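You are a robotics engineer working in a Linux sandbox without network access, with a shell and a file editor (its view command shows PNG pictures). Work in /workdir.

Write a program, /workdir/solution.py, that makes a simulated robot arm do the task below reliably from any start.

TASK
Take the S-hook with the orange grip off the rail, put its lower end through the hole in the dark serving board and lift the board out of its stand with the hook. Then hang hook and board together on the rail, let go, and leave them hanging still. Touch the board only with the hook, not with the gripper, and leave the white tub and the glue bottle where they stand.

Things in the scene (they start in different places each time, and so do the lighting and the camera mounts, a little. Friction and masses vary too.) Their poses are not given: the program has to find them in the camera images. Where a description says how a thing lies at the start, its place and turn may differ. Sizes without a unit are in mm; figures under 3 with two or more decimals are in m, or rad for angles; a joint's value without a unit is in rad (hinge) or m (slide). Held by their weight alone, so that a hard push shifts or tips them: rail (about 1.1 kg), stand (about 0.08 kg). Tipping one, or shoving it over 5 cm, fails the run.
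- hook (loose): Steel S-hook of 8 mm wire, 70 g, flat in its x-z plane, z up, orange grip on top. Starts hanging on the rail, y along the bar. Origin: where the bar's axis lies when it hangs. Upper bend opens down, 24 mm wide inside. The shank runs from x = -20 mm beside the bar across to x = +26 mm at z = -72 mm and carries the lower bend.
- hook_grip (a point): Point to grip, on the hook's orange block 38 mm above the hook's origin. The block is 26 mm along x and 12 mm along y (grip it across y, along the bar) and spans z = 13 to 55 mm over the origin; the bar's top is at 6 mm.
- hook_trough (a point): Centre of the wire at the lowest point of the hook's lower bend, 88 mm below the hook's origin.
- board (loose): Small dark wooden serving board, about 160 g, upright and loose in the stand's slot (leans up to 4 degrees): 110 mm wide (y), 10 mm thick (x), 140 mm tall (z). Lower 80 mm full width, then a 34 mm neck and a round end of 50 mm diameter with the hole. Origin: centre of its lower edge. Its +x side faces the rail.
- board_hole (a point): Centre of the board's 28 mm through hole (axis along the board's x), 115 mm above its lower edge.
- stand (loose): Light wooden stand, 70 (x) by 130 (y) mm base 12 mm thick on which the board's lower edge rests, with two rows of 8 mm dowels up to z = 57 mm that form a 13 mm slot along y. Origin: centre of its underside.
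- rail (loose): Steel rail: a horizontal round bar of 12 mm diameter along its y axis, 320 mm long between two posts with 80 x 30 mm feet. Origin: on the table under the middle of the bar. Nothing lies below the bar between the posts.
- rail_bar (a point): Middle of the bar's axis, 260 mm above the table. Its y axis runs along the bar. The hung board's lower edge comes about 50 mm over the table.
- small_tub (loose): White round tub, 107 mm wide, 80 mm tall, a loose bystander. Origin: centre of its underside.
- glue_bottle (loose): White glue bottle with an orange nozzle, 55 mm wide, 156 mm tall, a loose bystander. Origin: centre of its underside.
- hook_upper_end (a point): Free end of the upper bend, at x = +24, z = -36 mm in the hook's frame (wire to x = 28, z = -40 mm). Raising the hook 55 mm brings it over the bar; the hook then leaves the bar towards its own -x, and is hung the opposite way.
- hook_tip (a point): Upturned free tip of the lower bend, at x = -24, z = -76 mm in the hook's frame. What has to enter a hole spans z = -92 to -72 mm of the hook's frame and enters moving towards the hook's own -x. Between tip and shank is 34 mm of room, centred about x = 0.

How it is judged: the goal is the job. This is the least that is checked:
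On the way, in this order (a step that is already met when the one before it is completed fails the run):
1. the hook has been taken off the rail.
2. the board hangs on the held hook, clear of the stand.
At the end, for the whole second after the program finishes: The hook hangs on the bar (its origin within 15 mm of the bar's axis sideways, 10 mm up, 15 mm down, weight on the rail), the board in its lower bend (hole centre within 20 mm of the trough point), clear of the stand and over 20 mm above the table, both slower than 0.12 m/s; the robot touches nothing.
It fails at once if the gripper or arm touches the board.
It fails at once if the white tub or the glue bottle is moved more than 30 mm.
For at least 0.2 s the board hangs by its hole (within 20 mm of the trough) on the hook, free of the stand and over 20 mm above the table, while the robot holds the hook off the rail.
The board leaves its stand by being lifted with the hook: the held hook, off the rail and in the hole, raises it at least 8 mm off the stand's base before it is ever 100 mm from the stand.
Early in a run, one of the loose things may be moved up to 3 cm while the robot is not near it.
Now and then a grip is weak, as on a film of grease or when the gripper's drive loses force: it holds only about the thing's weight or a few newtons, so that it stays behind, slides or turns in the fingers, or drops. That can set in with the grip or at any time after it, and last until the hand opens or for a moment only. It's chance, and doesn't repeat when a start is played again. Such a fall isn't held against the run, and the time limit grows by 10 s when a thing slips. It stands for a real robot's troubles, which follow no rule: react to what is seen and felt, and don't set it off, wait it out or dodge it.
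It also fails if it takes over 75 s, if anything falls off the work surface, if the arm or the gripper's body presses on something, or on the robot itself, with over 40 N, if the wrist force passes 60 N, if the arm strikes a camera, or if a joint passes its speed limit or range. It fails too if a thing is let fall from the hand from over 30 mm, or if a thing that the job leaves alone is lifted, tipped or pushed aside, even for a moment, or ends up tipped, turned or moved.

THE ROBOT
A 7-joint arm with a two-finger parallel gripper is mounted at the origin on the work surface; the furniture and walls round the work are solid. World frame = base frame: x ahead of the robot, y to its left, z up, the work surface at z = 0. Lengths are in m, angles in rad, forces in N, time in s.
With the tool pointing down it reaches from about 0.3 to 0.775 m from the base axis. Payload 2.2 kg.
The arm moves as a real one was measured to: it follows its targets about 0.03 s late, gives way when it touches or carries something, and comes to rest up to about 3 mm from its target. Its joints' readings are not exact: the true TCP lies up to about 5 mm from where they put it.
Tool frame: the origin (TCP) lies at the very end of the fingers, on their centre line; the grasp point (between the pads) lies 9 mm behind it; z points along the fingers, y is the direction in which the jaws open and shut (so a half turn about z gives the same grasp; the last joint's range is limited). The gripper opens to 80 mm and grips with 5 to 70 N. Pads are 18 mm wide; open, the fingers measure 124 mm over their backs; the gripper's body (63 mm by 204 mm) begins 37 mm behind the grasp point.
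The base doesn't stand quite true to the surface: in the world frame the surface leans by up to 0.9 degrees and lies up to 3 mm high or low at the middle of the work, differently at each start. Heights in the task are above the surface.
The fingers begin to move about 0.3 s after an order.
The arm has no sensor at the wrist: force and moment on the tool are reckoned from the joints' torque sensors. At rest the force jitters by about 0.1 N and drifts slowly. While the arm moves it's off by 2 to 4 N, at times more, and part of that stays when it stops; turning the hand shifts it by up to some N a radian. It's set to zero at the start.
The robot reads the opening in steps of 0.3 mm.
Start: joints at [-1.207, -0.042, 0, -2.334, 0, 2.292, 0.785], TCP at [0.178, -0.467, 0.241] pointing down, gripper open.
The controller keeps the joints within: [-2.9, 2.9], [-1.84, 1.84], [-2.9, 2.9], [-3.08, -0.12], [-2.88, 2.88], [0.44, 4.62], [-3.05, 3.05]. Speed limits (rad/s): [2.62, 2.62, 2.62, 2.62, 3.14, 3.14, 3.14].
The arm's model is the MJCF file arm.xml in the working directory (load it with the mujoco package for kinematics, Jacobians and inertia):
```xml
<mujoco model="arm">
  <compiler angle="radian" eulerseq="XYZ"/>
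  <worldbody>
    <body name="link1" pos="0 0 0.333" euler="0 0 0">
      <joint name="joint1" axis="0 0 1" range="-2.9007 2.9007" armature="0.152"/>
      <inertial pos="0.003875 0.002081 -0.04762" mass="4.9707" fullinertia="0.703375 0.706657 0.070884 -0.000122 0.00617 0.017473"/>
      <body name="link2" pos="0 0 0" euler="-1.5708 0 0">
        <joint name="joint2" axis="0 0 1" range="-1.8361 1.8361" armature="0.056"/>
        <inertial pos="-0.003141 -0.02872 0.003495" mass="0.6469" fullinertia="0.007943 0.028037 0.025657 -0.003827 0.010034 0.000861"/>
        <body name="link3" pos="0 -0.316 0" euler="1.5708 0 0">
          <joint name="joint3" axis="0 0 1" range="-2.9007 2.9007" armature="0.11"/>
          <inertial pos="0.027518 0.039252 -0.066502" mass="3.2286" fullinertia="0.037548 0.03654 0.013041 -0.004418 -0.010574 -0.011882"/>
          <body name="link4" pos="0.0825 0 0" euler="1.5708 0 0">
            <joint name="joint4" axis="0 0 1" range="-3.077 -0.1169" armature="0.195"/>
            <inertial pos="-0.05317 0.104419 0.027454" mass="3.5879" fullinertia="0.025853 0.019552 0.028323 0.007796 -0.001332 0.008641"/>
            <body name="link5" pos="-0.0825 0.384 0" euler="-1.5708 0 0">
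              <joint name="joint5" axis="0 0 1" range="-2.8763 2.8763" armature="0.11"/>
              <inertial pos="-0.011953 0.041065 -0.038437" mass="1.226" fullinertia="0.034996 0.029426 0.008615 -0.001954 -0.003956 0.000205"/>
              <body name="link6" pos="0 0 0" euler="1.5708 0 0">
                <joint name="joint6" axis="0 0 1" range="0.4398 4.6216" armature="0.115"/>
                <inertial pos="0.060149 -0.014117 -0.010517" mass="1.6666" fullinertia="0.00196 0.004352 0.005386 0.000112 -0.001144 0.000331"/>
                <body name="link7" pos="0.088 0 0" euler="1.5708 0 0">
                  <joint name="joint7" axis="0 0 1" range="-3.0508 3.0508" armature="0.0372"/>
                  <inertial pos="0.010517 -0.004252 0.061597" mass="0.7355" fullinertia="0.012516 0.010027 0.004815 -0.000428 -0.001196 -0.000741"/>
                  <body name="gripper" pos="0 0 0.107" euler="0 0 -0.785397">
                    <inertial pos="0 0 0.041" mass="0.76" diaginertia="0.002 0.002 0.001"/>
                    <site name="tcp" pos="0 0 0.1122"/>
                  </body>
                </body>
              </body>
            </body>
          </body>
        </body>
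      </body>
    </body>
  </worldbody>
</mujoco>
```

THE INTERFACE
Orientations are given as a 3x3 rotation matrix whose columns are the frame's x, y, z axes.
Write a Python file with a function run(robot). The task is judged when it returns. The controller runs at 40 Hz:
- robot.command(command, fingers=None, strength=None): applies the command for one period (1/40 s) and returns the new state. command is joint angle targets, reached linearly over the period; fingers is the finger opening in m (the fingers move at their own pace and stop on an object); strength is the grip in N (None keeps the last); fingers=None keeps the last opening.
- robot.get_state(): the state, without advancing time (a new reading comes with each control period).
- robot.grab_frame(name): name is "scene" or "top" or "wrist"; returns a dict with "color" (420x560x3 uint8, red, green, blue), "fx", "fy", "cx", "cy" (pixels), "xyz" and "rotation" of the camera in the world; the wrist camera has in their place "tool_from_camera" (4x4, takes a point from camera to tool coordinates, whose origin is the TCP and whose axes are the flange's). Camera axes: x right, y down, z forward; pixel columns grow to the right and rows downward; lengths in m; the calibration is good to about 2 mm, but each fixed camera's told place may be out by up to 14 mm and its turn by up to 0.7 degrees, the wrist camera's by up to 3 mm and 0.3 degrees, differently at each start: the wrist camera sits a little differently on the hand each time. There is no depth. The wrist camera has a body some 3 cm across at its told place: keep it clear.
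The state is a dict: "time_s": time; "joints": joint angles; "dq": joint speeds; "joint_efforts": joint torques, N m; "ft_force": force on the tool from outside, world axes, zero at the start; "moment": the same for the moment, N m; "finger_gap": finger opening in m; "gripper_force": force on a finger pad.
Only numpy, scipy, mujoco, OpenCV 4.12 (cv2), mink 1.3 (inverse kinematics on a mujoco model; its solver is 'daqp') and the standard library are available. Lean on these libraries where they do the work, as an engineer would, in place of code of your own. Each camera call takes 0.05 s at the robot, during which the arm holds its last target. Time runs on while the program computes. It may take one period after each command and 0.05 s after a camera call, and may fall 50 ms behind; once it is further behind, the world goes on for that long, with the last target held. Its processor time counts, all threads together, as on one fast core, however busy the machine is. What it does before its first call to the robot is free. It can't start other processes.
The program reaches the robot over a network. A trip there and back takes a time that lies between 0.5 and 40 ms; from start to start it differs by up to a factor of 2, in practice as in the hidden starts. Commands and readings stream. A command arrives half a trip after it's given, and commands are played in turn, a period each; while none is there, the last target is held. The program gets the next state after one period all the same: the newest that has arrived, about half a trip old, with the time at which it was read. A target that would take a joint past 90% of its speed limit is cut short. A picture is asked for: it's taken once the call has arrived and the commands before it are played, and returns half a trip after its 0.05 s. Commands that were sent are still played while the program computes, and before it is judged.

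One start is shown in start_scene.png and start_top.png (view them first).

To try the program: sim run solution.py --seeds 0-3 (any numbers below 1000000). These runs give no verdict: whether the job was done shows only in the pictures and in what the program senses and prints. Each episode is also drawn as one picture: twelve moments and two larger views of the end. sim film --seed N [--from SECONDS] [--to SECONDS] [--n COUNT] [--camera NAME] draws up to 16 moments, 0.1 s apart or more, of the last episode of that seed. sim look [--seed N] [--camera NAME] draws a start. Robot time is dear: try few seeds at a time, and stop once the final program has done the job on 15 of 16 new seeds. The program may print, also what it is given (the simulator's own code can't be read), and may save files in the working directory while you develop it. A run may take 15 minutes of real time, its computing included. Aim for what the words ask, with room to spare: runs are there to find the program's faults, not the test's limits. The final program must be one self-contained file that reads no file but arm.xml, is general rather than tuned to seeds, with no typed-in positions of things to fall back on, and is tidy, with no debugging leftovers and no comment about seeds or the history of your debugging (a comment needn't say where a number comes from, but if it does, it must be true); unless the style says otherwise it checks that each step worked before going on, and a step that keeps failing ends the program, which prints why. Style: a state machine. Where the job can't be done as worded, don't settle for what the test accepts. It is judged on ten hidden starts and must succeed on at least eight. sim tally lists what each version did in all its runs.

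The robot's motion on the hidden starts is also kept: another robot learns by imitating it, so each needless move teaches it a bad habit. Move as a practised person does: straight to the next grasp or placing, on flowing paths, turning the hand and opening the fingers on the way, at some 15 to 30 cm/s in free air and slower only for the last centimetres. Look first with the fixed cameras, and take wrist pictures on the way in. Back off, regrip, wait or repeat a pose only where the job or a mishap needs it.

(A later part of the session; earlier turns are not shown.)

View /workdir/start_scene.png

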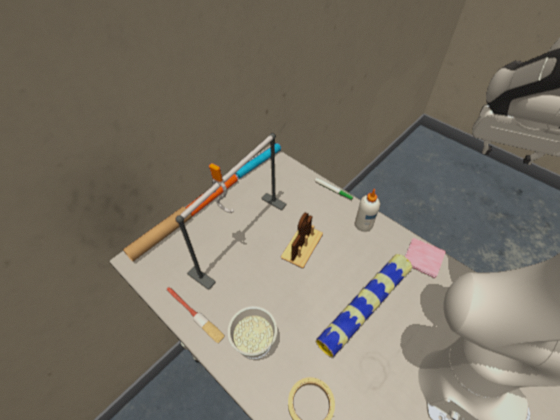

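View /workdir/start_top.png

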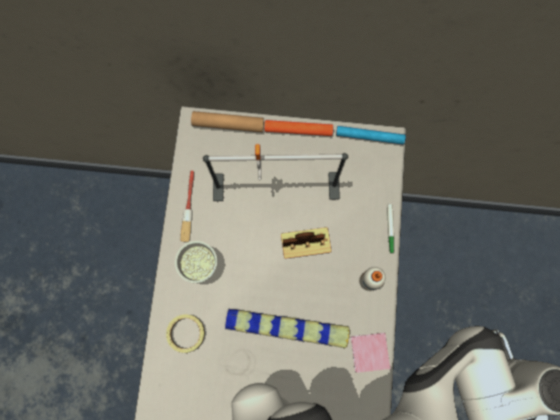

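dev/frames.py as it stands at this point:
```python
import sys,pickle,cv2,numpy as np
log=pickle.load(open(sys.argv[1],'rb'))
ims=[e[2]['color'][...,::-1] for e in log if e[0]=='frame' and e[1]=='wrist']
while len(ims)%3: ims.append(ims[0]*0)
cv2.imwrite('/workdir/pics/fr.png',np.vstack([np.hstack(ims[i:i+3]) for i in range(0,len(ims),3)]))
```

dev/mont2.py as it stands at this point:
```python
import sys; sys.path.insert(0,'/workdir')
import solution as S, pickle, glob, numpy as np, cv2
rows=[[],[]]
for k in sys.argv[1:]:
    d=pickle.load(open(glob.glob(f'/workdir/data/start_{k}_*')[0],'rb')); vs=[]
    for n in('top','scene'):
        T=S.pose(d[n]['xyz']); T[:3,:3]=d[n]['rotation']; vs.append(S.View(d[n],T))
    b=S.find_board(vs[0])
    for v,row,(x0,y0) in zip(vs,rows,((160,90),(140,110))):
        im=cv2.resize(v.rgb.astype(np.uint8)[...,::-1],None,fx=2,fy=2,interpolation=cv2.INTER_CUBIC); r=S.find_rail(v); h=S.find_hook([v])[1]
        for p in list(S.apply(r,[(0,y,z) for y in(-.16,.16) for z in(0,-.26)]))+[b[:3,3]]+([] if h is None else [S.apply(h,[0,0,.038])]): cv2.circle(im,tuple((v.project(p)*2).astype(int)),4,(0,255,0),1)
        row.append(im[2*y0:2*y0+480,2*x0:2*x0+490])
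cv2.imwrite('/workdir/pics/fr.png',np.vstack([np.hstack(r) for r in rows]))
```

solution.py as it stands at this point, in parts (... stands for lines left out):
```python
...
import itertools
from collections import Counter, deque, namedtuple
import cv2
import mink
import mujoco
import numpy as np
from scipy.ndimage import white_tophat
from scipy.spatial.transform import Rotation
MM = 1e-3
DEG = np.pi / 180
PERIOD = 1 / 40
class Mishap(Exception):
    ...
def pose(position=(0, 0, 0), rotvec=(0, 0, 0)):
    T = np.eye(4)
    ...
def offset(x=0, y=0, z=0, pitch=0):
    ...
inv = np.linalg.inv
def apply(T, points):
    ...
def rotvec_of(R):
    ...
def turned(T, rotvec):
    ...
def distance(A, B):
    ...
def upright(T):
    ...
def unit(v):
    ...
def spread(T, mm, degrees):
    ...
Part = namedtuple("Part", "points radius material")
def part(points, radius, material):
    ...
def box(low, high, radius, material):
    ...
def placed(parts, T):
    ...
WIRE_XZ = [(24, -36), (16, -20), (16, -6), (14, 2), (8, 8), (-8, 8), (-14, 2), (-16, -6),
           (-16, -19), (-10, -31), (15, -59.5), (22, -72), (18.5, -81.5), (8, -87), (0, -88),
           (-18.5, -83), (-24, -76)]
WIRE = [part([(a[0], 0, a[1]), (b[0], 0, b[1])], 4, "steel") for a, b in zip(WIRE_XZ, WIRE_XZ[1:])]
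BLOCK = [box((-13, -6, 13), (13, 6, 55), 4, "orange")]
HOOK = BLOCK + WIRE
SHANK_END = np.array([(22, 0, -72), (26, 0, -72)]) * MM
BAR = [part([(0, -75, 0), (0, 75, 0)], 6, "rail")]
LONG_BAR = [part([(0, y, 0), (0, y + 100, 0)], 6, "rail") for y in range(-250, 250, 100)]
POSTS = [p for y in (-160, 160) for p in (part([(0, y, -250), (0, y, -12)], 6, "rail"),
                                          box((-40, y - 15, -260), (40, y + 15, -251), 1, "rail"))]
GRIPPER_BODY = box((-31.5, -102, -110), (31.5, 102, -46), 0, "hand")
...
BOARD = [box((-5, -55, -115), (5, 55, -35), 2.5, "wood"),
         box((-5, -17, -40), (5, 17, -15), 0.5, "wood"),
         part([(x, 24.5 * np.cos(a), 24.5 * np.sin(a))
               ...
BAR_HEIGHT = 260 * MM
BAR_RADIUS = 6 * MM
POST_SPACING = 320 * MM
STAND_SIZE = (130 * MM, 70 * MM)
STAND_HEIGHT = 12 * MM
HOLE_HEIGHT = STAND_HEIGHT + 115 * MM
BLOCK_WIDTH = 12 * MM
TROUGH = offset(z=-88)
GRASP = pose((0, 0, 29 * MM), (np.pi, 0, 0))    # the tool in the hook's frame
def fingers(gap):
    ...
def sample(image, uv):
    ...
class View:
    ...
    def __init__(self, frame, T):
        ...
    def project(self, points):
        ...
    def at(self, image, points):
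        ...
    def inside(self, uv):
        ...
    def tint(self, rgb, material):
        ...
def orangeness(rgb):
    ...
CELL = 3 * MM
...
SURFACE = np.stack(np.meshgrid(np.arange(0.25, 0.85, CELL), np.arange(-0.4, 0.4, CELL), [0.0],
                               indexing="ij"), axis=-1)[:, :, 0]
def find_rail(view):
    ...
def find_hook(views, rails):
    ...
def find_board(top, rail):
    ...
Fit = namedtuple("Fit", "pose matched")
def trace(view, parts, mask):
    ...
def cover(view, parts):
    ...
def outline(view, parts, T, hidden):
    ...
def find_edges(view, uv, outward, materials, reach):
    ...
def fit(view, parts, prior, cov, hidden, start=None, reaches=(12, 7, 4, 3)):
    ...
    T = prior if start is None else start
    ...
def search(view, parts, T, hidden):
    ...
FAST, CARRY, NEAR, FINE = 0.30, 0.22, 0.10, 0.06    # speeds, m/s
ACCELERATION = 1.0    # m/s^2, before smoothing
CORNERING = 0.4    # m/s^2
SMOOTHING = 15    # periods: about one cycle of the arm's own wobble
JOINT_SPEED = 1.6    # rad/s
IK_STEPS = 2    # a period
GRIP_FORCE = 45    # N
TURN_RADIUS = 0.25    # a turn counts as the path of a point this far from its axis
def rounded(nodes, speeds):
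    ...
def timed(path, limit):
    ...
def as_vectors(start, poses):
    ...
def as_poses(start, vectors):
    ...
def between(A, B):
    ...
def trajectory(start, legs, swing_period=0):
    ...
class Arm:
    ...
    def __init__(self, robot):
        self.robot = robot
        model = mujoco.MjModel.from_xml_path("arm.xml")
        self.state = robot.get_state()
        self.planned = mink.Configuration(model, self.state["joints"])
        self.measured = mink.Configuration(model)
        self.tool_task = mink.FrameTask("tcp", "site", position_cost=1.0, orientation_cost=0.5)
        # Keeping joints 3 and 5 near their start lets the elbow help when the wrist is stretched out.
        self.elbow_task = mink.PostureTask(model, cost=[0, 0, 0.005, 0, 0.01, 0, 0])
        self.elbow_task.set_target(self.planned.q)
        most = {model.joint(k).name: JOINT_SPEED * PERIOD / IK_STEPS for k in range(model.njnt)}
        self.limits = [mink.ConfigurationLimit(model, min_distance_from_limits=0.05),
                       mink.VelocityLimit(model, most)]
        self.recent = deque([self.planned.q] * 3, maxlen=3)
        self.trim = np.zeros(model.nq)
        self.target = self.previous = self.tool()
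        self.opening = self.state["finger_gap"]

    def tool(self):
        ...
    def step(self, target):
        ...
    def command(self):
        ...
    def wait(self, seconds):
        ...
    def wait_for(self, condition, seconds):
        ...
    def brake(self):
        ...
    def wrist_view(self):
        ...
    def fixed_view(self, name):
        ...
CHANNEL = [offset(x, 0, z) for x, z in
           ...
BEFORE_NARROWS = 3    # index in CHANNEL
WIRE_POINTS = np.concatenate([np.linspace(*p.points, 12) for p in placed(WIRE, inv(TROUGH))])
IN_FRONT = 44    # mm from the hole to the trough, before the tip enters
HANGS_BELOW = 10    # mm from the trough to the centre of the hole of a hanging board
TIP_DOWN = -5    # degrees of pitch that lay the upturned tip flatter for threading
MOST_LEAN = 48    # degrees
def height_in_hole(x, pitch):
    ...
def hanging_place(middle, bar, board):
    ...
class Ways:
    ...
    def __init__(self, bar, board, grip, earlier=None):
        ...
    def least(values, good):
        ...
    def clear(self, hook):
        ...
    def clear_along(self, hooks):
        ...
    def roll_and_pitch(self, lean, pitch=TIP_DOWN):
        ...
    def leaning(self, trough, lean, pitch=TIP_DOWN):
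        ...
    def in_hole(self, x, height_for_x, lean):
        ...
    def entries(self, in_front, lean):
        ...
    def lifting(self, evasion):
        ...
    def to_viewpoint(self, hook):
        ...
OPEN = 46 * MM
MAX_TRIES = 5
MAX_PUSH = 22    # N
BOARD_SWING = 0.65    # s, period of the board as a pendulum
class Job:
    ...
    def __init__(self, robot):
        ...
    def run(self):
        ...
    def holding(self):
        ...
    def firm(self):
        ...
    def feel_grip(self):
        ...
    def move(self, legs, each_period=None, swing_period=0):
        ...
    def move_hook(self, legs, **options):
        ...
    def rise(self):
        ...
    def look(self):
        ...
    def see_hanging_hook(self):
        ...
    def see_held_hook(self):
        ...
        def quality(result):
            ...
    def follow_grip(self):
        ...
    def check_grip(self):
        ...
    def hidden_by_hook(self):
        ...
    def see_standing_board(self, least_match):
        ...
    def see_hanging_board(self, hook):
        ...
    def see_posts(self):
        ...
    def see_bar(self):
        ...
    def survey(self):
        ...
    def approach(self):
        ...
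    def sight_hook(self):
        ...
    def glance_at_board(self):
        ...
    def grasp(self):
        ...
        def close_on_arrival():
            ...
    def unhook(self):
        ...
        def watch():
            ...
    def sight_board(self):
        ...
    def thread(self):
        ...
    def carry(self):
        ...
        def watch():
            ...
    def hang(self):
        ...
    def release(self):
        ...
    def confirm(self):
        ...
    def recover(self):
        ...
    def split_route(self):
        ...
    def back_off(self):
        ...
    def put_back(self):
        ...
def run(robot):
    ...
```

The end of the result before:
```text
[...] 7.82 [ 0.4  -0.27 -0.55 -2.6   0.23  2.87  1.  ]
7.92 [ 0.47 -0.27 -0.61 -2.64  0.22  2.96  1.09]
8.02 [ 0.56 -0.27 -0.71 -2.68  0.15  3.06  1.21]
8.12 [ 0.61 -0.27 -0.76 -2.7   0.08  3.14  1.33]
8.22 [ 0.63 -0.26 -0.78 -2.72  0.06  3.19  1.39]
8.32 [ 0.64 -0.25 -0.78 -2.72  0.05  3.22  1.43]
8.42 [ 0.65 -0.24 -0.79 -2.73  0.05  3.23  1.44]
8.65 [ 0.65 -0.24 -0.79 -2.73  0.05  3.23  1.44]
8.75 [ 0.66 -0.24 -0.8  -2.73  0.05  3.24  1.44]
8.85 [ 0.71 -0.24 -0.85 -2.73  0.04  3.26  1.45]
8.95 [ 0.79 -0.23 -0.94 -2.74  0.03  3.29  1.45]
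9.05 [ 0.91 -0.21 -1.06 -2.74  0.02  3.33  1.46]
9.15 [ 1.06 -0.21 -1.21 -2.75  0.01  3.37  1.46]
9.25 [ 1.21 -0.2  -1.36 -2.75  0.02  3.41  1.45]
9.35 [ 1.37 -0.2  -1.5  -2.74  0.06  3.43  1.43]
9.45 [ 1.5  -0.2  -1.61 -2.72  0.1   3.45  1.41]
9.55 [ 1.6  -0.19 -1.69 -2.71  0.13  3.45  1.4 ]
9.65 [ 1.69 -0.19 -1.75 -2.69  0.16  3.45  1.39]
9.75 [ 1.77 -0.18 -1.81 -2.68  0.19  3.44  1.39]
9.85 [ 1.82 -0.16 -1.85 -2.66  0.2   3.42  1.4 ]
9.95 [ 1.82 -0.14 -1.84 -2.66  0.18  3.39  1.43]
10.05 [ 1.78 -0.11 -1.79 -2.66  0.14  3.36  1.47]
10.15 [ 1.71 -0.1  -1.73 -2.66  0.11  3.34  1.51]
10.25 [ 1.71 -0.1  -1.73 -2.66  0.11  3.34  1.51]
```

```bash
cd /workdir && cat > dev/iksweep.py <<'E'
import sys,time; sys.path.insert(0,'/workdir')
import solution as S
from solution import *
from multiprocessing import Pool
np.set_printoptions(precision=2,suppress=True,linewidth=170)
q0=np.array([-1.207,-0.042,0,-2.334,0,2.292,0.785]); grip=inv(GRASP)
class R:
    def __init__(s): s.q=[q0]
    def get_state(s): return dict(joints=s.q[-1],finger_gap=.012)
    def command(s,q,*a): s.q.append(q); return s.get_state()
rng=np.random.default_rng(1); L=[(.572,-.02,13,-86,35,39,-56)]
for k in range(47): L.append((rng.uniform(.52,.6),rng.uniform(-.07,.07),rng.uniform(-15,15),rng.uniform(-85,85),rng.uniform(-15,36),rng.uniform(-60,60),rng.uniform(-58,58)))
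def path(l):
    X,Y,yaw,hy,dx,dy,psi=l; mid=pose((X,Y,.26),(0,0,yaw*DEG)); bar=mid@offset(y=hy); B=mid@pose((dx*MM,dy*MM,-.133),(0,0,psi*DEG))
    try: w=Ways(bar,B,grip); v=w.to_viewpoint(bar@CHANNEL[-1])
    except Mishap: return None
    way=w.threading; P=[Arm(R()).target]
    for legs in ([(bar@CHANNEL[-1],FAST)],[(T,CARRY) for T in v],[(T,CARRY) for T in way[:2]]+[(T,FINE) for T in way[2:]],[(T,NEAR) for T in w.lift],[(hanging_place(mid,bar,B)@CHANNEL[-1],CARRY)]):
        P+=trajectory(P[-1],[(T@inv(grip),s) for T,s in legs])
    return P
def sim(a):
    P,c=a; r=R(); a=Arm(r); a.elbow_task.set_cost(np.array([0,0,c[0],0,c[1],0,0.])); a.command=lambda: r.q.append(a.planned.q)
    try:
        for T in P: a.step(T)
    except Mishap: return (1,0,0,0)
    Q=np.array(r.q); return (0,len(Q)-len(P),abs(Q[:,2]).max(),abs(Q[:,4]).max())
if __name__=='__main__':
  with Pool(4) as p:
    PP=p.map(path,L); print('no plan',[np.round(l,2) for l,P in zip(L,PP) if P is None]); PP=[P for P in PP if P is not None]
    for c in eval(sys.argv[1]):
        o=np.array(p.map(sim,[(P,c) for P in PP])); print(c,'fail',np.flatnonzero(o[:,0]),'slowed',(o[:,1]>2).sum(),o[:,1].max(),'q3',o[:,2].max(),'q5',o[:,3].max(),o[0])
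E
nproc; python dev/iksweep.py "[(.005,.01),(.01,0),(.003,0),(.01,.003),(.005,.003),(.01,.01),(.02,.005),(.003,.001)]"
```

```text
4
no plan [array([  0.54,   0.06, -14.5 , -33.4 ,  35.95, -28.54,  40.49])]
(0.005, 0.01) fail [ 0  7  8 10 15 20 22 27 28 29 43 44 46] slowed 3 10.0 q3 1.8234856219642126 q5 0.8148310398873272 [1. 0. 0. 0.]
(0.01, 0) fail [15 31 35 39] slowed 14 41.0 q3 0.6020430142268892 q5 2.6103066715867174 [ 0.   12.    0.27  2.6 ]
(0.003, 0) fail [15 39] slowed 15 38.0 q3 1.8268108726443397 q5 2.599658171954418 [ 0.   14.    0.59  2.6 ]
(0.01, 0.003) fail [15 31 35 39] slowed 13 38.0 q3 0.6627469492291763 q5 2.570445829408382 [ 0.   11.    0.23  2.57]
(0.005, 0.003) fail [15 20 28 39 43] slowed 10 12.0 q3 1.5641244525782438 q5 2.531659334192855 [ 0.   12.    0.64  2.53]
(0.01, 0.01) fail [ 0  2  4  5  7  8 10 11 14 15 17 18 20 21 22 25 27 28 30 31 33 35 39 43 44 46] slowed 0 1.0 q3 0.6219498768593571 q5 1.244486756542441 [1. 0. 0. 0.]
(0.02, 0.005) fail [15 20 25 35 39] slowed 14 32.0 q3 0.3258284379731781 q5 2.562069226392851 [ 0.   11.    0.14  2.56]
(0.003, 0.001) fail [15 39] slowed 15 39.0 q3 1.8266165805756487 q5 2.5749328061493877 [ 0.   13.    0.61  2.57]
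```

```bash
cd /workdir && python dev/iksweep.py "[(.004,0),(.005,.001),(.005,0),(.007,0)]"
```

```text
no plan [array([  0.54,   0.06, -14.5 , -33.4 ,  35.95, -28.54,  40.49])]
(0.004, 0) fail [15 39] slowed 15 37.0 q3 1.8251959033511456 q5 2.6038006082054688 [ 0.   13.    0.49  2.6 ]
(0.005, 0.001) fail [15 39] slowed 15 37.0 q3 1.8229609642679494 q5 2.5884270587127074 [ 0.   12.    0.47  2.59]
(0.005, 0) fail [15 39] slowed 15 37.0 q3 1.8231498845335172 q5 2.6074453145877206 [ 0.   13.    0.44  2.6 ]
(0.007, 0) fail [15 35 39] slowed 14 38.0 q3 1.8178524188076395 q5 2.6097474644081107 [ 0.   13.    0.35  2.6 ]
```

```bash
cd /workdir && python - <<'E'
s=open('solution.py').read()
a='''        # Keeping joints 3 and 5 near their start lets the elbow help when the wrist is stretched out.
        self.elbow_task = mink.PostureTask(model, cost=[0, 0, 0.005, 0, 0.01, 0, 0])
'''
assert a in s
s=s.replace(a,'''        self.elbow_task = mink.PostureTask(model, cost=[0, 0, 0.005, 0, 0, 0, 0])    # keeps the elbow up
''')
open('solution.py','w').write(s)
E
sim run dev/rec.py --seeds 35,38
```

```text
seed 35: ran (20.77 s, 0.51 s of it while the program computed)
  peaks (forces smoothed over 0.04 s; joint_speed as a share of its limit): {'wrist_N': 2.57, 'joint_speed': 0.63}
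  printed:
    0.00 survey
    0.00 approach
    2.96 sight_hook
       3.02 see_hanging_hook [ 8.   6.1 -3.5] [0.3 1.7 0.3] {'level': 0.8, 'orange': 0.98, 'rail': 0.73, 'steel': 0.78} 2 0.028
       3.02 see_posts [ 8.   4.3 -2.6] [ 0.4 -0.6  0.2] {'level': 1.0, 'rail': 0.91} 1 0.016
       3.02 see_standing_board [ 6.4 -2.7 -2.2] [ 0.6  0.4 -0.2] {'level': 0.87, 'wood': 0.89} 1 0.020
    3.02 grasp
       4.67 see_held_hook [-1.2 -0.6  0.3] [ 0.1 -0.6  0.3] {'level': 1.0, 'orange': 1.0, 'steel': 0.69} 2 0.024
       4.67 see_bar [ 0.1  0.  -0. ] [0. 0. 0.] {'level': 0.79, 'rail': 0.77} 1 0.004
       4.67 see_standing_board [-0.6 -0.4 -0.5] [-0.  -0.  -0.1] {'level': 0.88, 'wood': 0.9} 1 0.020
    4.67 unhook
       5.62 see_held_hook [ 0.1 -0.1  0.2] [0.  0.1 0.2] {'level': 1.0, 'orange': 1.0, 'steel': 0.54} 2 0.026
    8.44 sight_board
       8.49 see_held_hook [-0.  -0.1  0.4] [0.  0.3 0. ] {'level': 1.0, 'orange': 1.0, 'steel': 0.79} 2 0.040
       8.49 see_standing_board [ 1.  -0.1  1.7] [-0.2 -0.4 -0.1] {'level': 0.87, 'wood': 0.88} 1 0.028
    8.49 thread
       11.47 see_held_hook [ 0.1 -0.2  0.6] [-0.   0.4  0. ] {'level': 1.0, 'orange': 1.0, 'steel': 0.72} 2 0.024
       11.47 see_hanging_board [-7.2  0.7 -8.7] [-2.2 -0.   5.8] {'level': 0.63, 'wood': 0.65} 1 0.012
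    11.47 carry
    15.78 hang
       15.82 see_held_hook [ 0.1 -0.1  0.3] [0.  0.1 0.1] {'level': 1.0, 'orange': 1.0, 'steel': 0.73} 2 0.043
       15.82 see_hanging_board [-5.1  3.1 -9.5] [-3.4  3.1  3.9] {'level': 0.94, 'wood': 0.96} 1 0.016
       15.82 see_bar [1.2 0.  0. ] [ 0.   0.  -0.3] {'level': 0.67, 'rail': 0.64} 1 0.012
       17.71 see_held_hook [ 0.  -0.   0.1] [0.  0.  0.1] {'level': 1.0, 'orange': 1.0, 'steel': 0.69} 2 0.042
       17.71 see_bar [ 0.1 -0.  -0. ] [ 0.   0.  -0.1] {'level': 0.82, 'rail': 0.8} 1 0.012
    17.71 release
    19.13 confirm
       19.18 see_hanging_hook [ 0.5  0.  -1.1] [ 0.4 -6.  -0.3] {'level': 0.86, 'orange': 1.0, 'rail': 0.79, 'steel': 0.85} 2 0.028
       19.18 see_hanging_board [-4.4  3.  -9.6] [-2.5  0.3  1.1] {'level': 0.93, 'wood': 0.95} 1 0.020
       19.38 see_hanging_hook [ 0.5  0.1 -1. ] [ 0.8 -5.7 -0.5] {'level': 0.86, 'orange': 1.0, 'rail': 0.81, 'steel': 0.85} 2 0.029
       19.38 see_hanging_board [-4.5  3.1 -9.5] [-1.9  0.6  1.5] {'level': 0.96, 'wood': 0.97} 1 0.012
    19.4 s: hook and board hang still on the rail
    /workdir/data/run_18616_3225.pkl
seed 38: ran (18.51 s, 0.62 s of it while the program computed)
  peaks (forces smoothed over 0.04 s; joint_speed as a share of its limit): {'wrist_N': 3.03, 'joint_speed': 0.37}
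  printed:
    0.00 survey
    0.00 approach
    2.95 sight_hook
       3.01 see_hanging_hook [-0.7 -2.   0.7] [-0.9  1.8 -0.3] {'level': 0.77, 'orange': 0.96, 'rail': 0.7, 'steel': 0.54} 2 0.024
       3.01 see_posts [-0.4 -1.7  0.7] [-0.5 -1.2 -0.5] {'level': 0.95, 'rail': 0.94} 1 0.020
       3.01 see_standing_board None {'level': 0.78, 'wood': 0.8} 1 0.016
    3.01 grasp
       4.67 see_held_hook [-0.9 -0.7  0.9] [ 0.  -0.4  0.1] {'level': 1.0, 'orange': 1.0, 'steel': 0.56} 2 0.026
       4.67 see_bar [ 0.1 -0.  -0. ] [ 0.   0.  -0.7] {'level': 0.88, 'rail': 0.86} 1 0.004
       4.67 see_standing_board [-9.2 -5.4 -0.7] [-0.9 -0.8  0.1] {'level': 0.87, 'wood': 0.9} 1 0.016
    4.67 unhook
       5.65 see_held_hook [ 0.2 -0.   0.2] [ 0.  -0.1 -0. ] {'level': 0.8, 'orange': 1.0, 'steel': 0.47} 2 0.024
    7.53 sight_board
       7.58 see_held_hook [ 0.1 -0.   0.2] [ 0.1 -0.   0.1] {'level': 0.89, 'orange': 1.0, 'steel': 0.68} 2 0.040
       7.58 see_standing_board [-0.1 -1.8  1.9] [ 0.5 -0.3 -0.2] {'level': 0.79, 'wood': 0.8} 1 0.028
    7.58 thread
       10.52 see_held_hook [-0.1  0.  -0.1] [ 0.   0.  -0.1] {'level': 0.88, 'orange': 0.93, 'steel': 0.7} 2 0.026
       10.52 see_hanging_board [ -5.3   0.9 -10.2] [-1.9 -4.   0.1] {'level': 0.98, 'wood': 0.98} 1 0.012
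    10.52 carry
    13.57 hang
       13.62 see_held_hook [0.1 0.  0.4] [ 0.1  0.3 -0.1] {'level': 0.93, 'orange': 1.0, 'steel': 0.69} 2 0.043
       13.62 see_hanging_board [-1.9  1.1 -9.3] [-0.9  1.5 -1.2] {'level': 1.0, 'wood': 1.0} 1 0.016
       13.62 see_bar [ 1.3  0.  -0. ] [0.  0.  0.1] {'level': 0.5, 'rail': 0.48} 1 0.012
       15.48 see_held_hook [-0.  -0.   0.1] [0.  0.2 0. ] {'level': 1.0, 'orange': 1.0, 'steel': 0.6} 2 0.043
       15.48 see_bar [ 0.  0. -0.] [ 0.  0. -0.] {'level': 0.79, 'rail': 0.79} 1 0.012
    15.48 release
    16.91 confirm
       16.96 see_hanging_hook [ 0.4 -0.1 -1. ] [-1.  -4.5  0.4] {'level': 0.8, 'orange': 0.98, 'rail': 0.75, 'steel': 0.58} 2 0.026
       16.96 see_hanging_board [-1.2  1.  -9.3] [-1.8 -1.3 -2.2] {'level': 0.98, 'wood': 0.98} 1 0.012
       17.11 see_hanging_hook [ 0.4 -0.2 -0.9] [-1.3 -3.8  0.5] {'level': 0.8, 'orange': 0.98, 'rail': 0.75, 'steel': 0.59} 2 0.024
       17.11 see_hanging_board [-1.3  1.1 -9.8] [-2.  -0.8 -2.4] {'level': 0.94, 'wood': 0.95} 1 0.012
    17.1 s: hook and board hang still on the rail
    /workdir/data/run_18615_3226.pkl
seed 35 drawn, picture: /workdir/pics/film_53_35.png
seed 38 drawn, picture: /workdir/pics/film_53_38.png
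2 run
```

View /workdir/pics/film_53_35.png

View /workdir/pics/film_53_38.png

```bash
cd /workdir && python dev/frames.py data/run_18616_3225.pkl; cp pics/fr.png pics/fr35.png; python dev/frames.py data/run_18615_3226.pkl; sim tally | tail -4
```

View /workdir/pics/fr35.png

View /workdir/pics/fr.png

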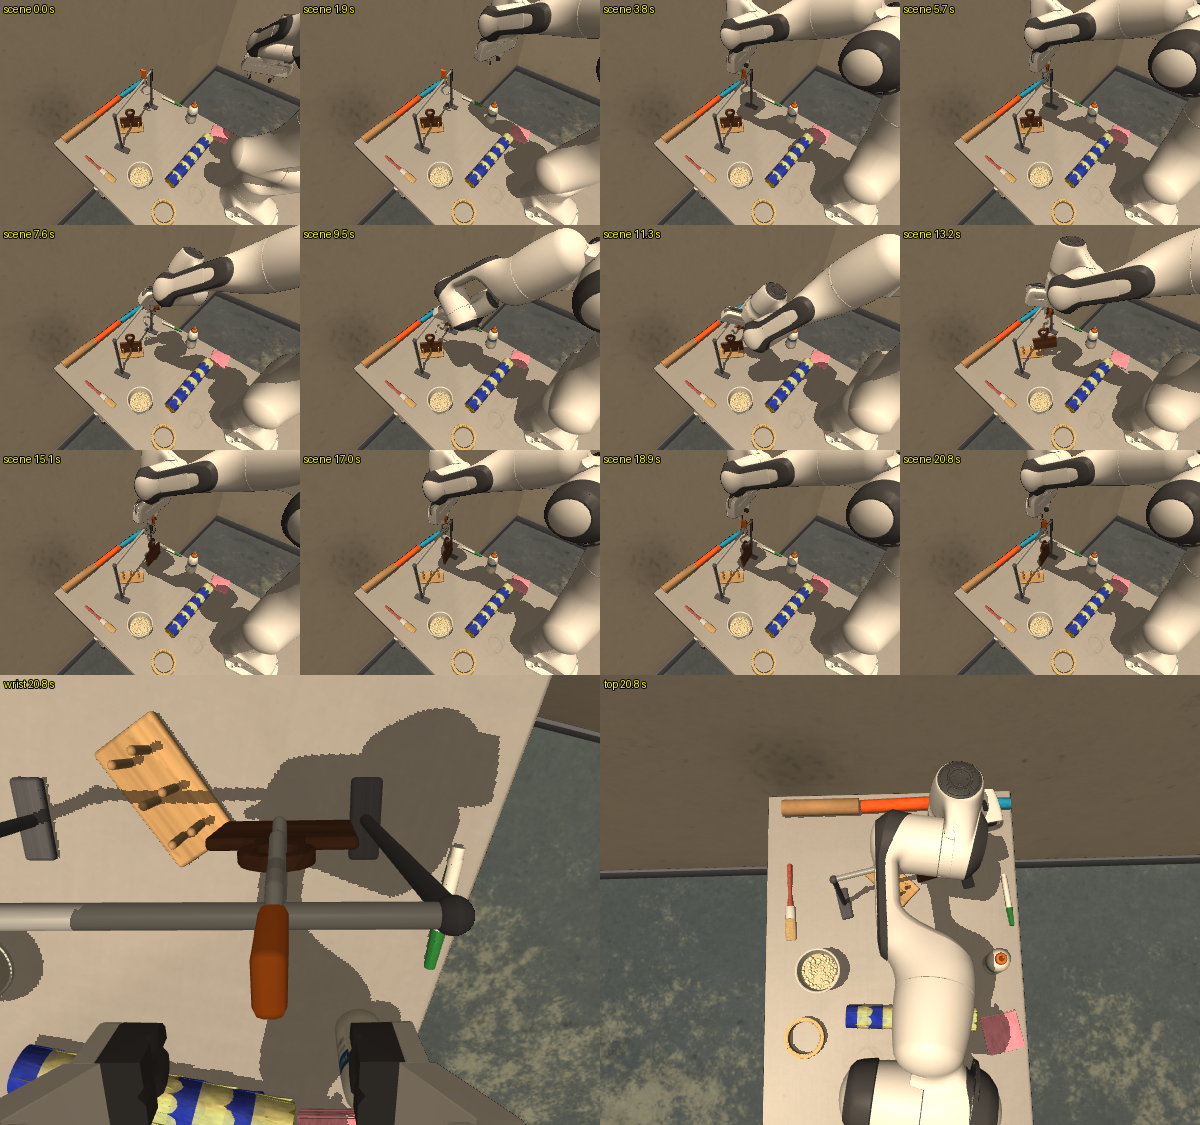

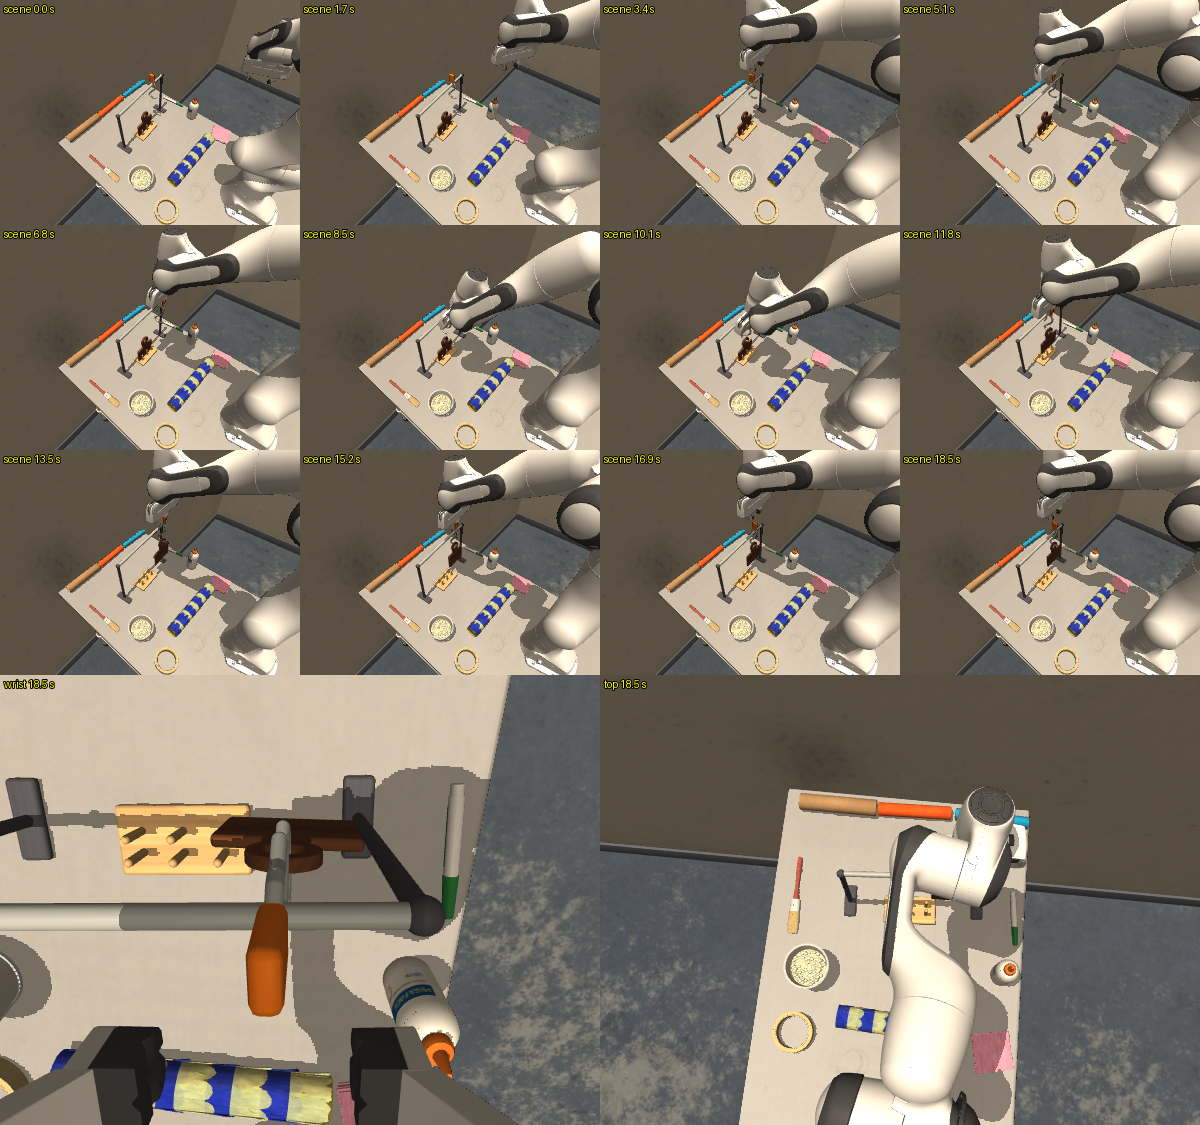

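```text
version 6, dev/rec.py: 5 runs, on seeds 2,17-20; peak wrist force 4 N, highest fall 0 mm, largest shift of a thing to be left alone 0 mm
version 7, dev/rec.py: 1 runs, on seeds 21; peak wrist force 3 N, highest fall 0 mm, largest shift of a thing to be left alone 0 mm
version 8, dev/rec.py: 4 runs, on seeds 32,35,38; peak wrist force 4 N, highest fall 0 mm, largest shift of a thing to be left alone 0 mm
The program as it stands hasn't run.
```

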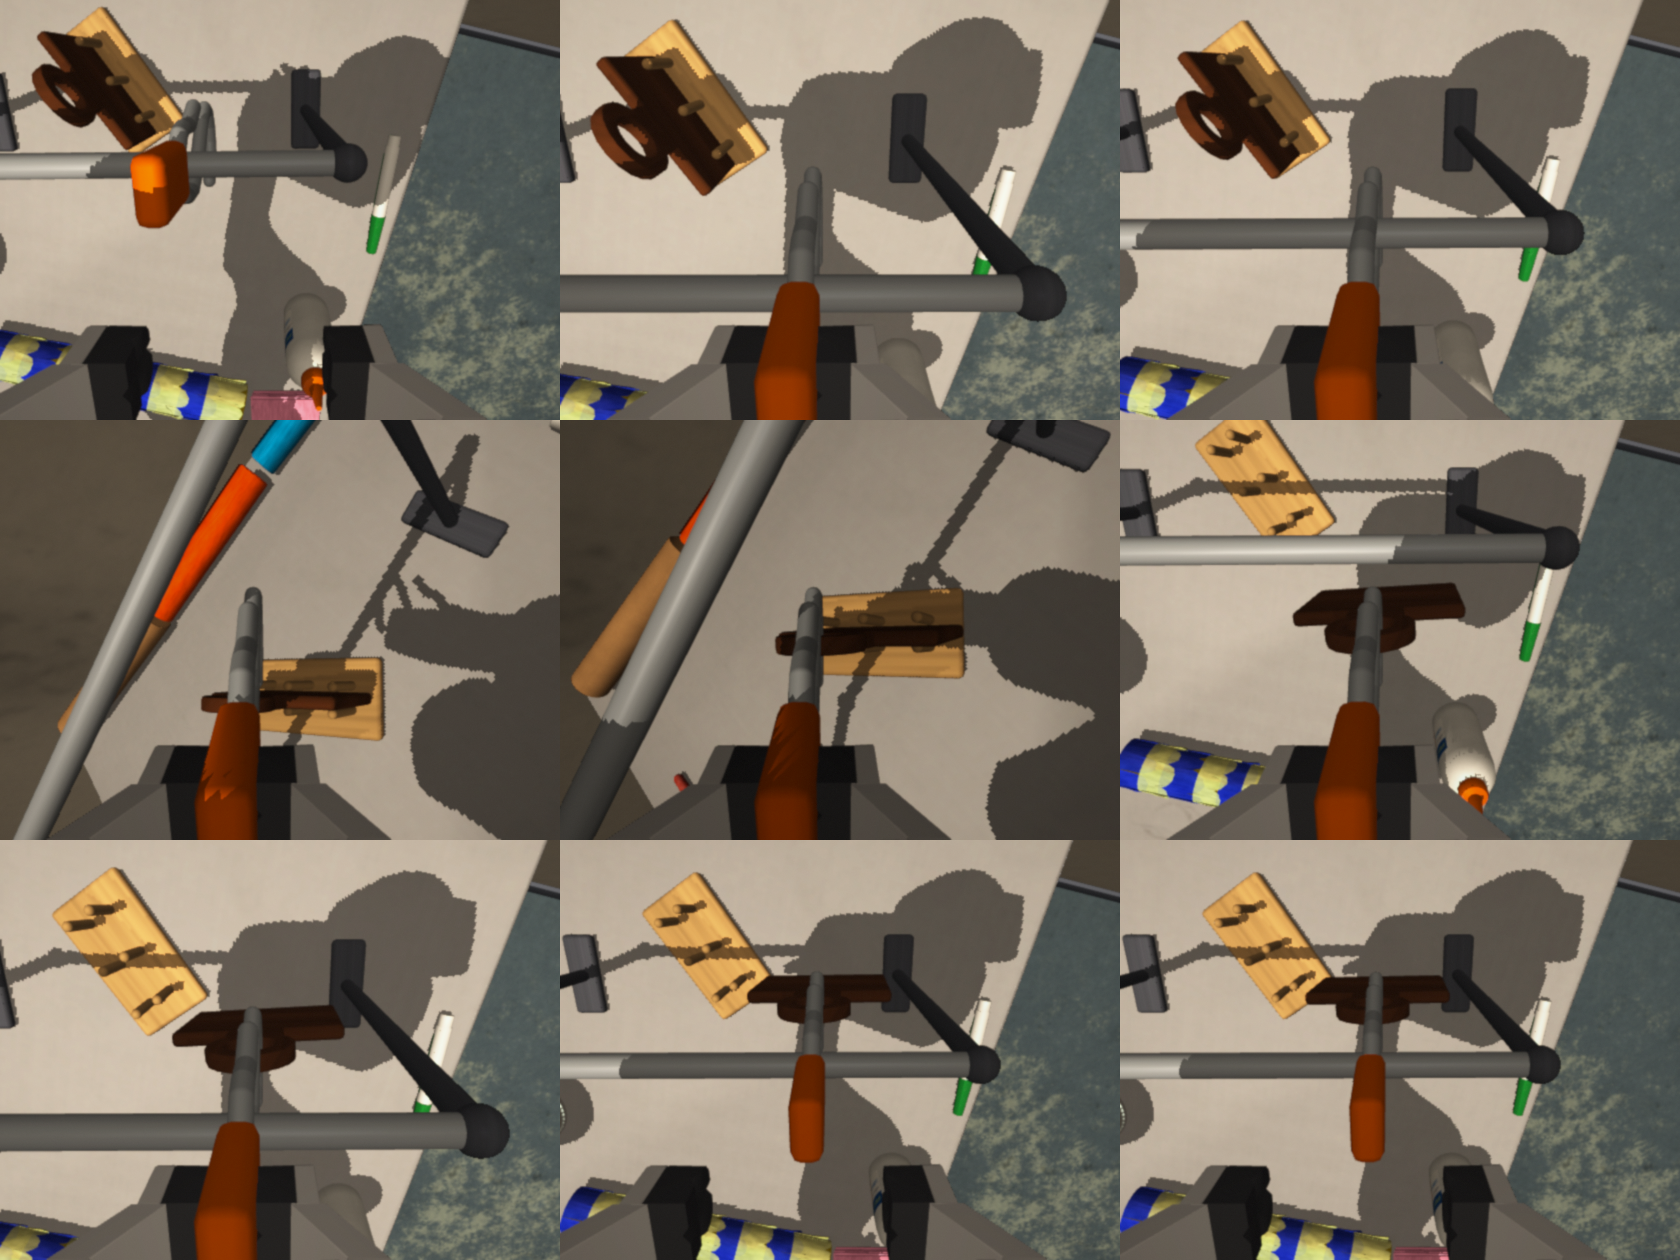

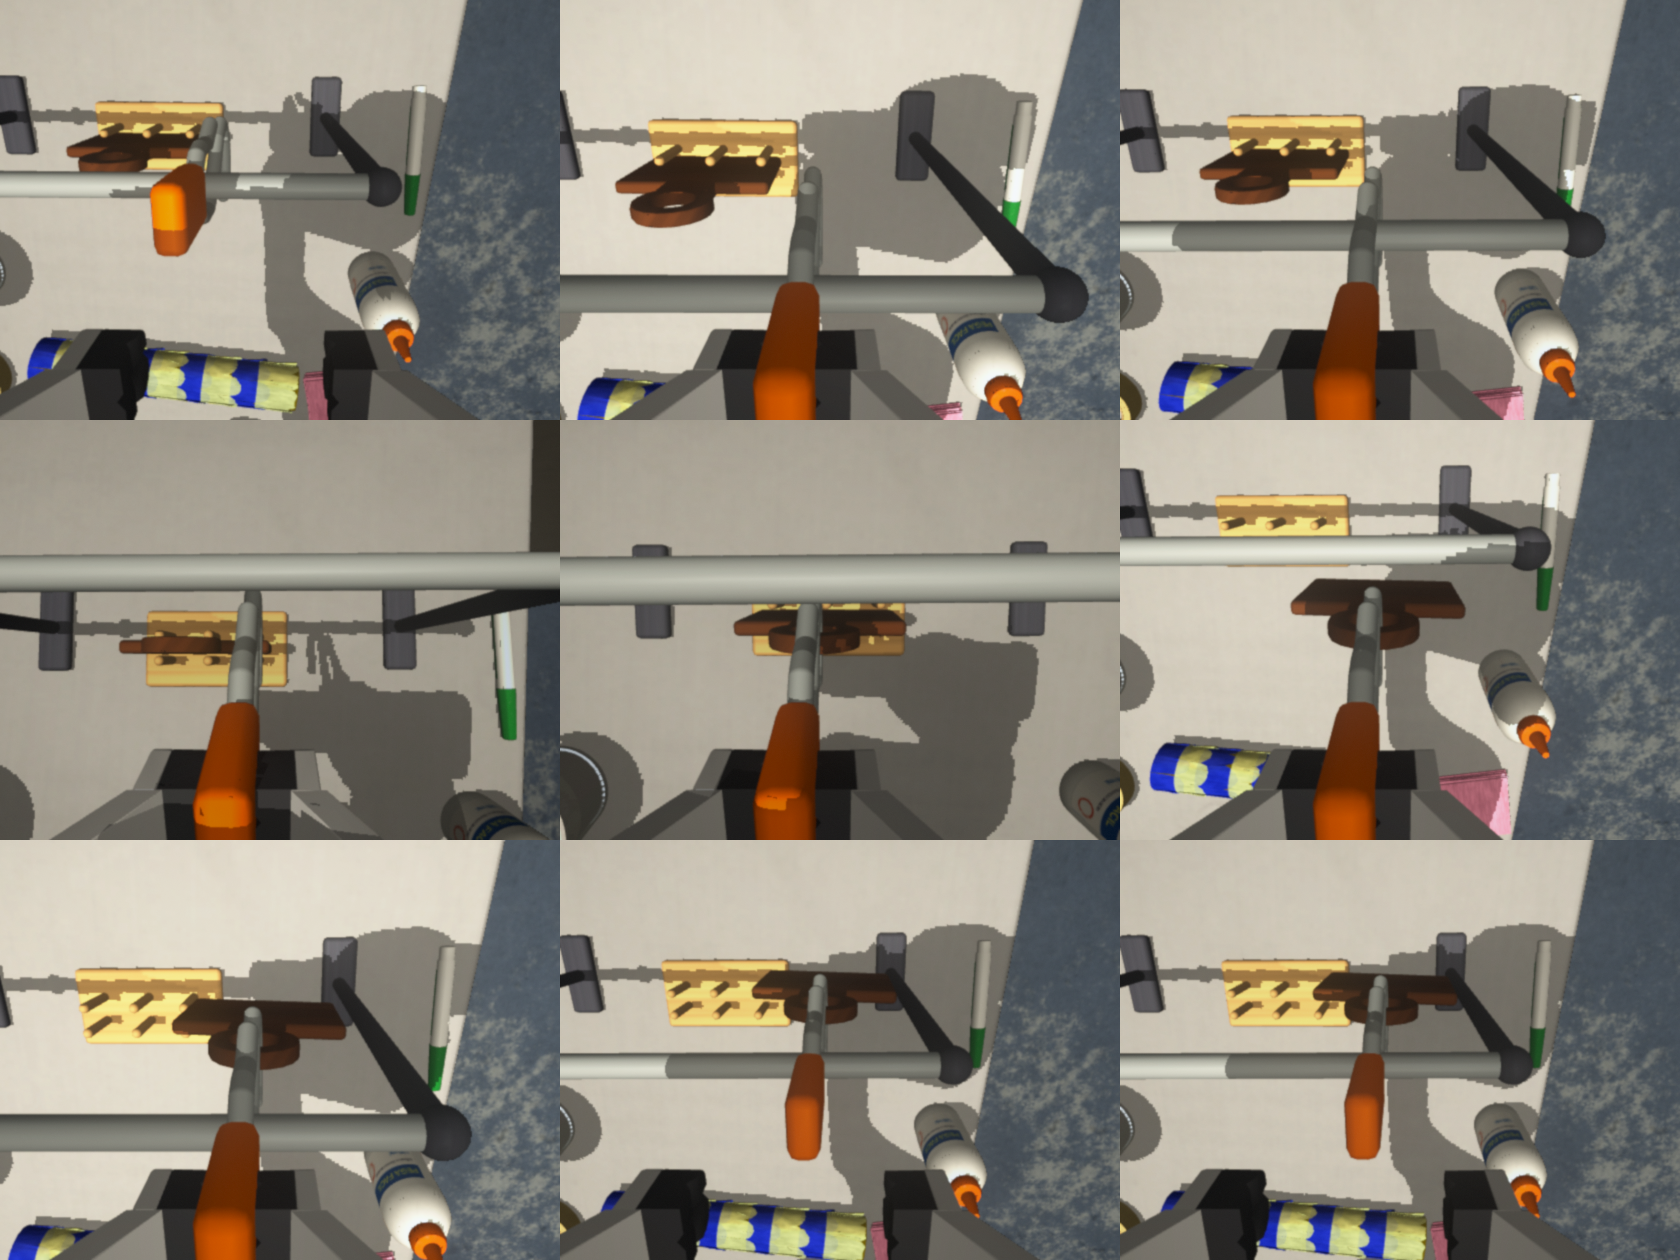

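```bash
cd /workdir && cat > dev/bottle.py <<'E'
import sys; sys.path.insert(0,'/workdir')
from solution import *
import pickle,glob
np.set_printoptions(precision=0,suppress=True,linewidth=170)
for k in range(28):
    d=pickle.load(open(glob.glob(f'/workdir/data/start_{k}_*')[0],'rb')); vs=[]
    for n in('top','scene'):
        T=pose(d[n]['xyz']); T[:3,:3]=d[n]['rotation']; vs.append(View(d[n],T))
    rails=[find_rail(v) for v in vs]; m,h=find_hook(vs,rails); b=find_board(vs[0],rails[0])
    P=SURFACE+(0,0,.135); sc=np.prod([v.at(cv2.GaussianBlur(orangeness(v.rgb),(0,0),3),P)+.01 for v in vs],0); p=P[np.unravel_index(sc.argmax(),sc.shape)]
    grip=inv(GRASP)
    try: w=Ways(h,b,grip)
    except Mishap: print(k,'noplan'); continue
    hp=hanging_place(m,h,b); path=trajectory(w.threading[-1],[(T,.2) for T in w.lift]+[(hp@T,.2) for T in CHANNEL[::-1]])
    best=(9,0)
    for H in path:
        E=apply(upright(H@TROUGH),[(0,y,-.125) for y in np.linspace(-.055,.055,12)]); dd=np.linalg.norm(E[:,:2]-p[:2],axis=1).min()-.0275-.005
        best=min(best,(dd,E[0,2]))
    print(k,'bottle',p[:2]*1e3,'board',b[:2,3]*1e3,'hook',h[:2,3]*1e3,'gap, edge height',np.array(best)*1e3)
E
python dev/bottle.py; awk 'length>120{print FILENAME": "FNR": "length}' solution.py; python -m pyflakes solution.py 2>&1 | head; python - <<'E'
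import re,ast
s=open('/workdir/solution.py').read(); t=ast.parse(s)
names={n.id for n in ast.walk(t) if isinstance(n,ast.Name) and isinstance(n.ctx,ast.Store)}|{n.name for n in ast.walk(t) if isinstance(n,(ast.FunctionDef,ast.ClassDef))}|{n.attr for n in ast.walk(t) if isinstance(n,ast.Attribute) and isinstance(n.ctx,ast.Store)}
print([n for n in names if len(re.findall(r'\b'+n+r'\b',s))<2])
E
```

```text
0 bottle [ 328. -211.] board [422. 110.] hook [579.  89.] gap, edge height [247.  27.]
1 bottle [706.  53.] board [480.   9.] hook [648.  43.] gap, edge height [26. 47.]
2 bottle [370. 224.] board [551.  62.] hook [661. 106.] gap, edge height [175.  43.]
3 bottle [ 349. -238.] board [504.  14.] hook [673. -74.] gap, edge height [218.  45.]
4 bottle [352. 263.] board [396. 123.] hook [644. -47.] gap, edge height [62. 27.]
5 bottle [745. -67.] board [498.  59.] hook [597.  40.] gap, edge height [130.  47.]
6 bottle [739.  35.] board [ 421. -101.] hook [575.  -6.] gap, edge height [129.  47.]
7 bottle [ 379. -223.] board [431.  54.] hook [557. 122.] gap, edge height [196.  27.]
8 bottle [727.  23.] board [488.  76.] hook [673.  22.] gap, edge height [21. 47.]
9 bottle [763. -19.] board [469. -61.] hook [626.  83.] gap, edge height [106.  47.]
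10 bottle [ 331. -214.] board [467.  11.] hook [625. -96.] gap, edge height [173. 104.]
11 bottle [ 364. -205.] board [540.  16.] hook [647.  29.] gap, edge height [199.  43.]
12 bottle [ 337. -193.] board [539. -15.] hook [656. -98.] gap, edge height [229.  95.]
13 bottle [ 376. -187.] board [512.  26.] hook [547.  59.] gap, edge height [ 83. 103.]
14 bottle [697.  41.] board [520.  66.] hook [640.  33.] gap, edge height [23. 47.]
15 bottle [364. 224.] board [409.   6.] hook [558.  13.] gap, edge height [138.  43.]
16 bottle [ 364. -232.] board [585.  21.] hook [ 583. -108.] gap, edge height [152. 103.]
17 bottle [745.  35.] board [425.  38.] hook [590. 112.] gap, edge height [119.  47.]
18 bottle [331. 206.] board [512. -63.] hook [603. -22.] gap, edge height [252. 103.]
19 bottle [370. 263.] board [421. -23.] hook [522. -12.] gap, edge height [205.  85.]
20 bottle [ 385. -244.] board [539.  -0.] hook [554. -94.] gap, edge height [119. 103.]
21 bottle [322. 245.] board [447. -36.] hook [579.  19.] gap, edge height [221. 103.]
22 bottle [376. 200.] board [410.  50.] hook [559. -51.] gap, edge height [69. 45.]
23 bottle [718.  44.] board [468.  31.] hook [666.  47.] gap, edge height [19. 47.]
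24 bottle [346. 242.] board [432. -93.] hook [572. 108.] gap, edge height [165. 103.]
25 bottle [ 319. -226.] board [ 429. -104.] hook [ 660. -141.] gap, edge height [102.  45.]
26 bottle [358. 272.] board [470. 133.] hook [567. 102.] gap, edge height [95. 45.]
27 bottle [388. 236.] board [490.  83.] hook [580. 104.] gap, edge height [114.  43.]
[]
```

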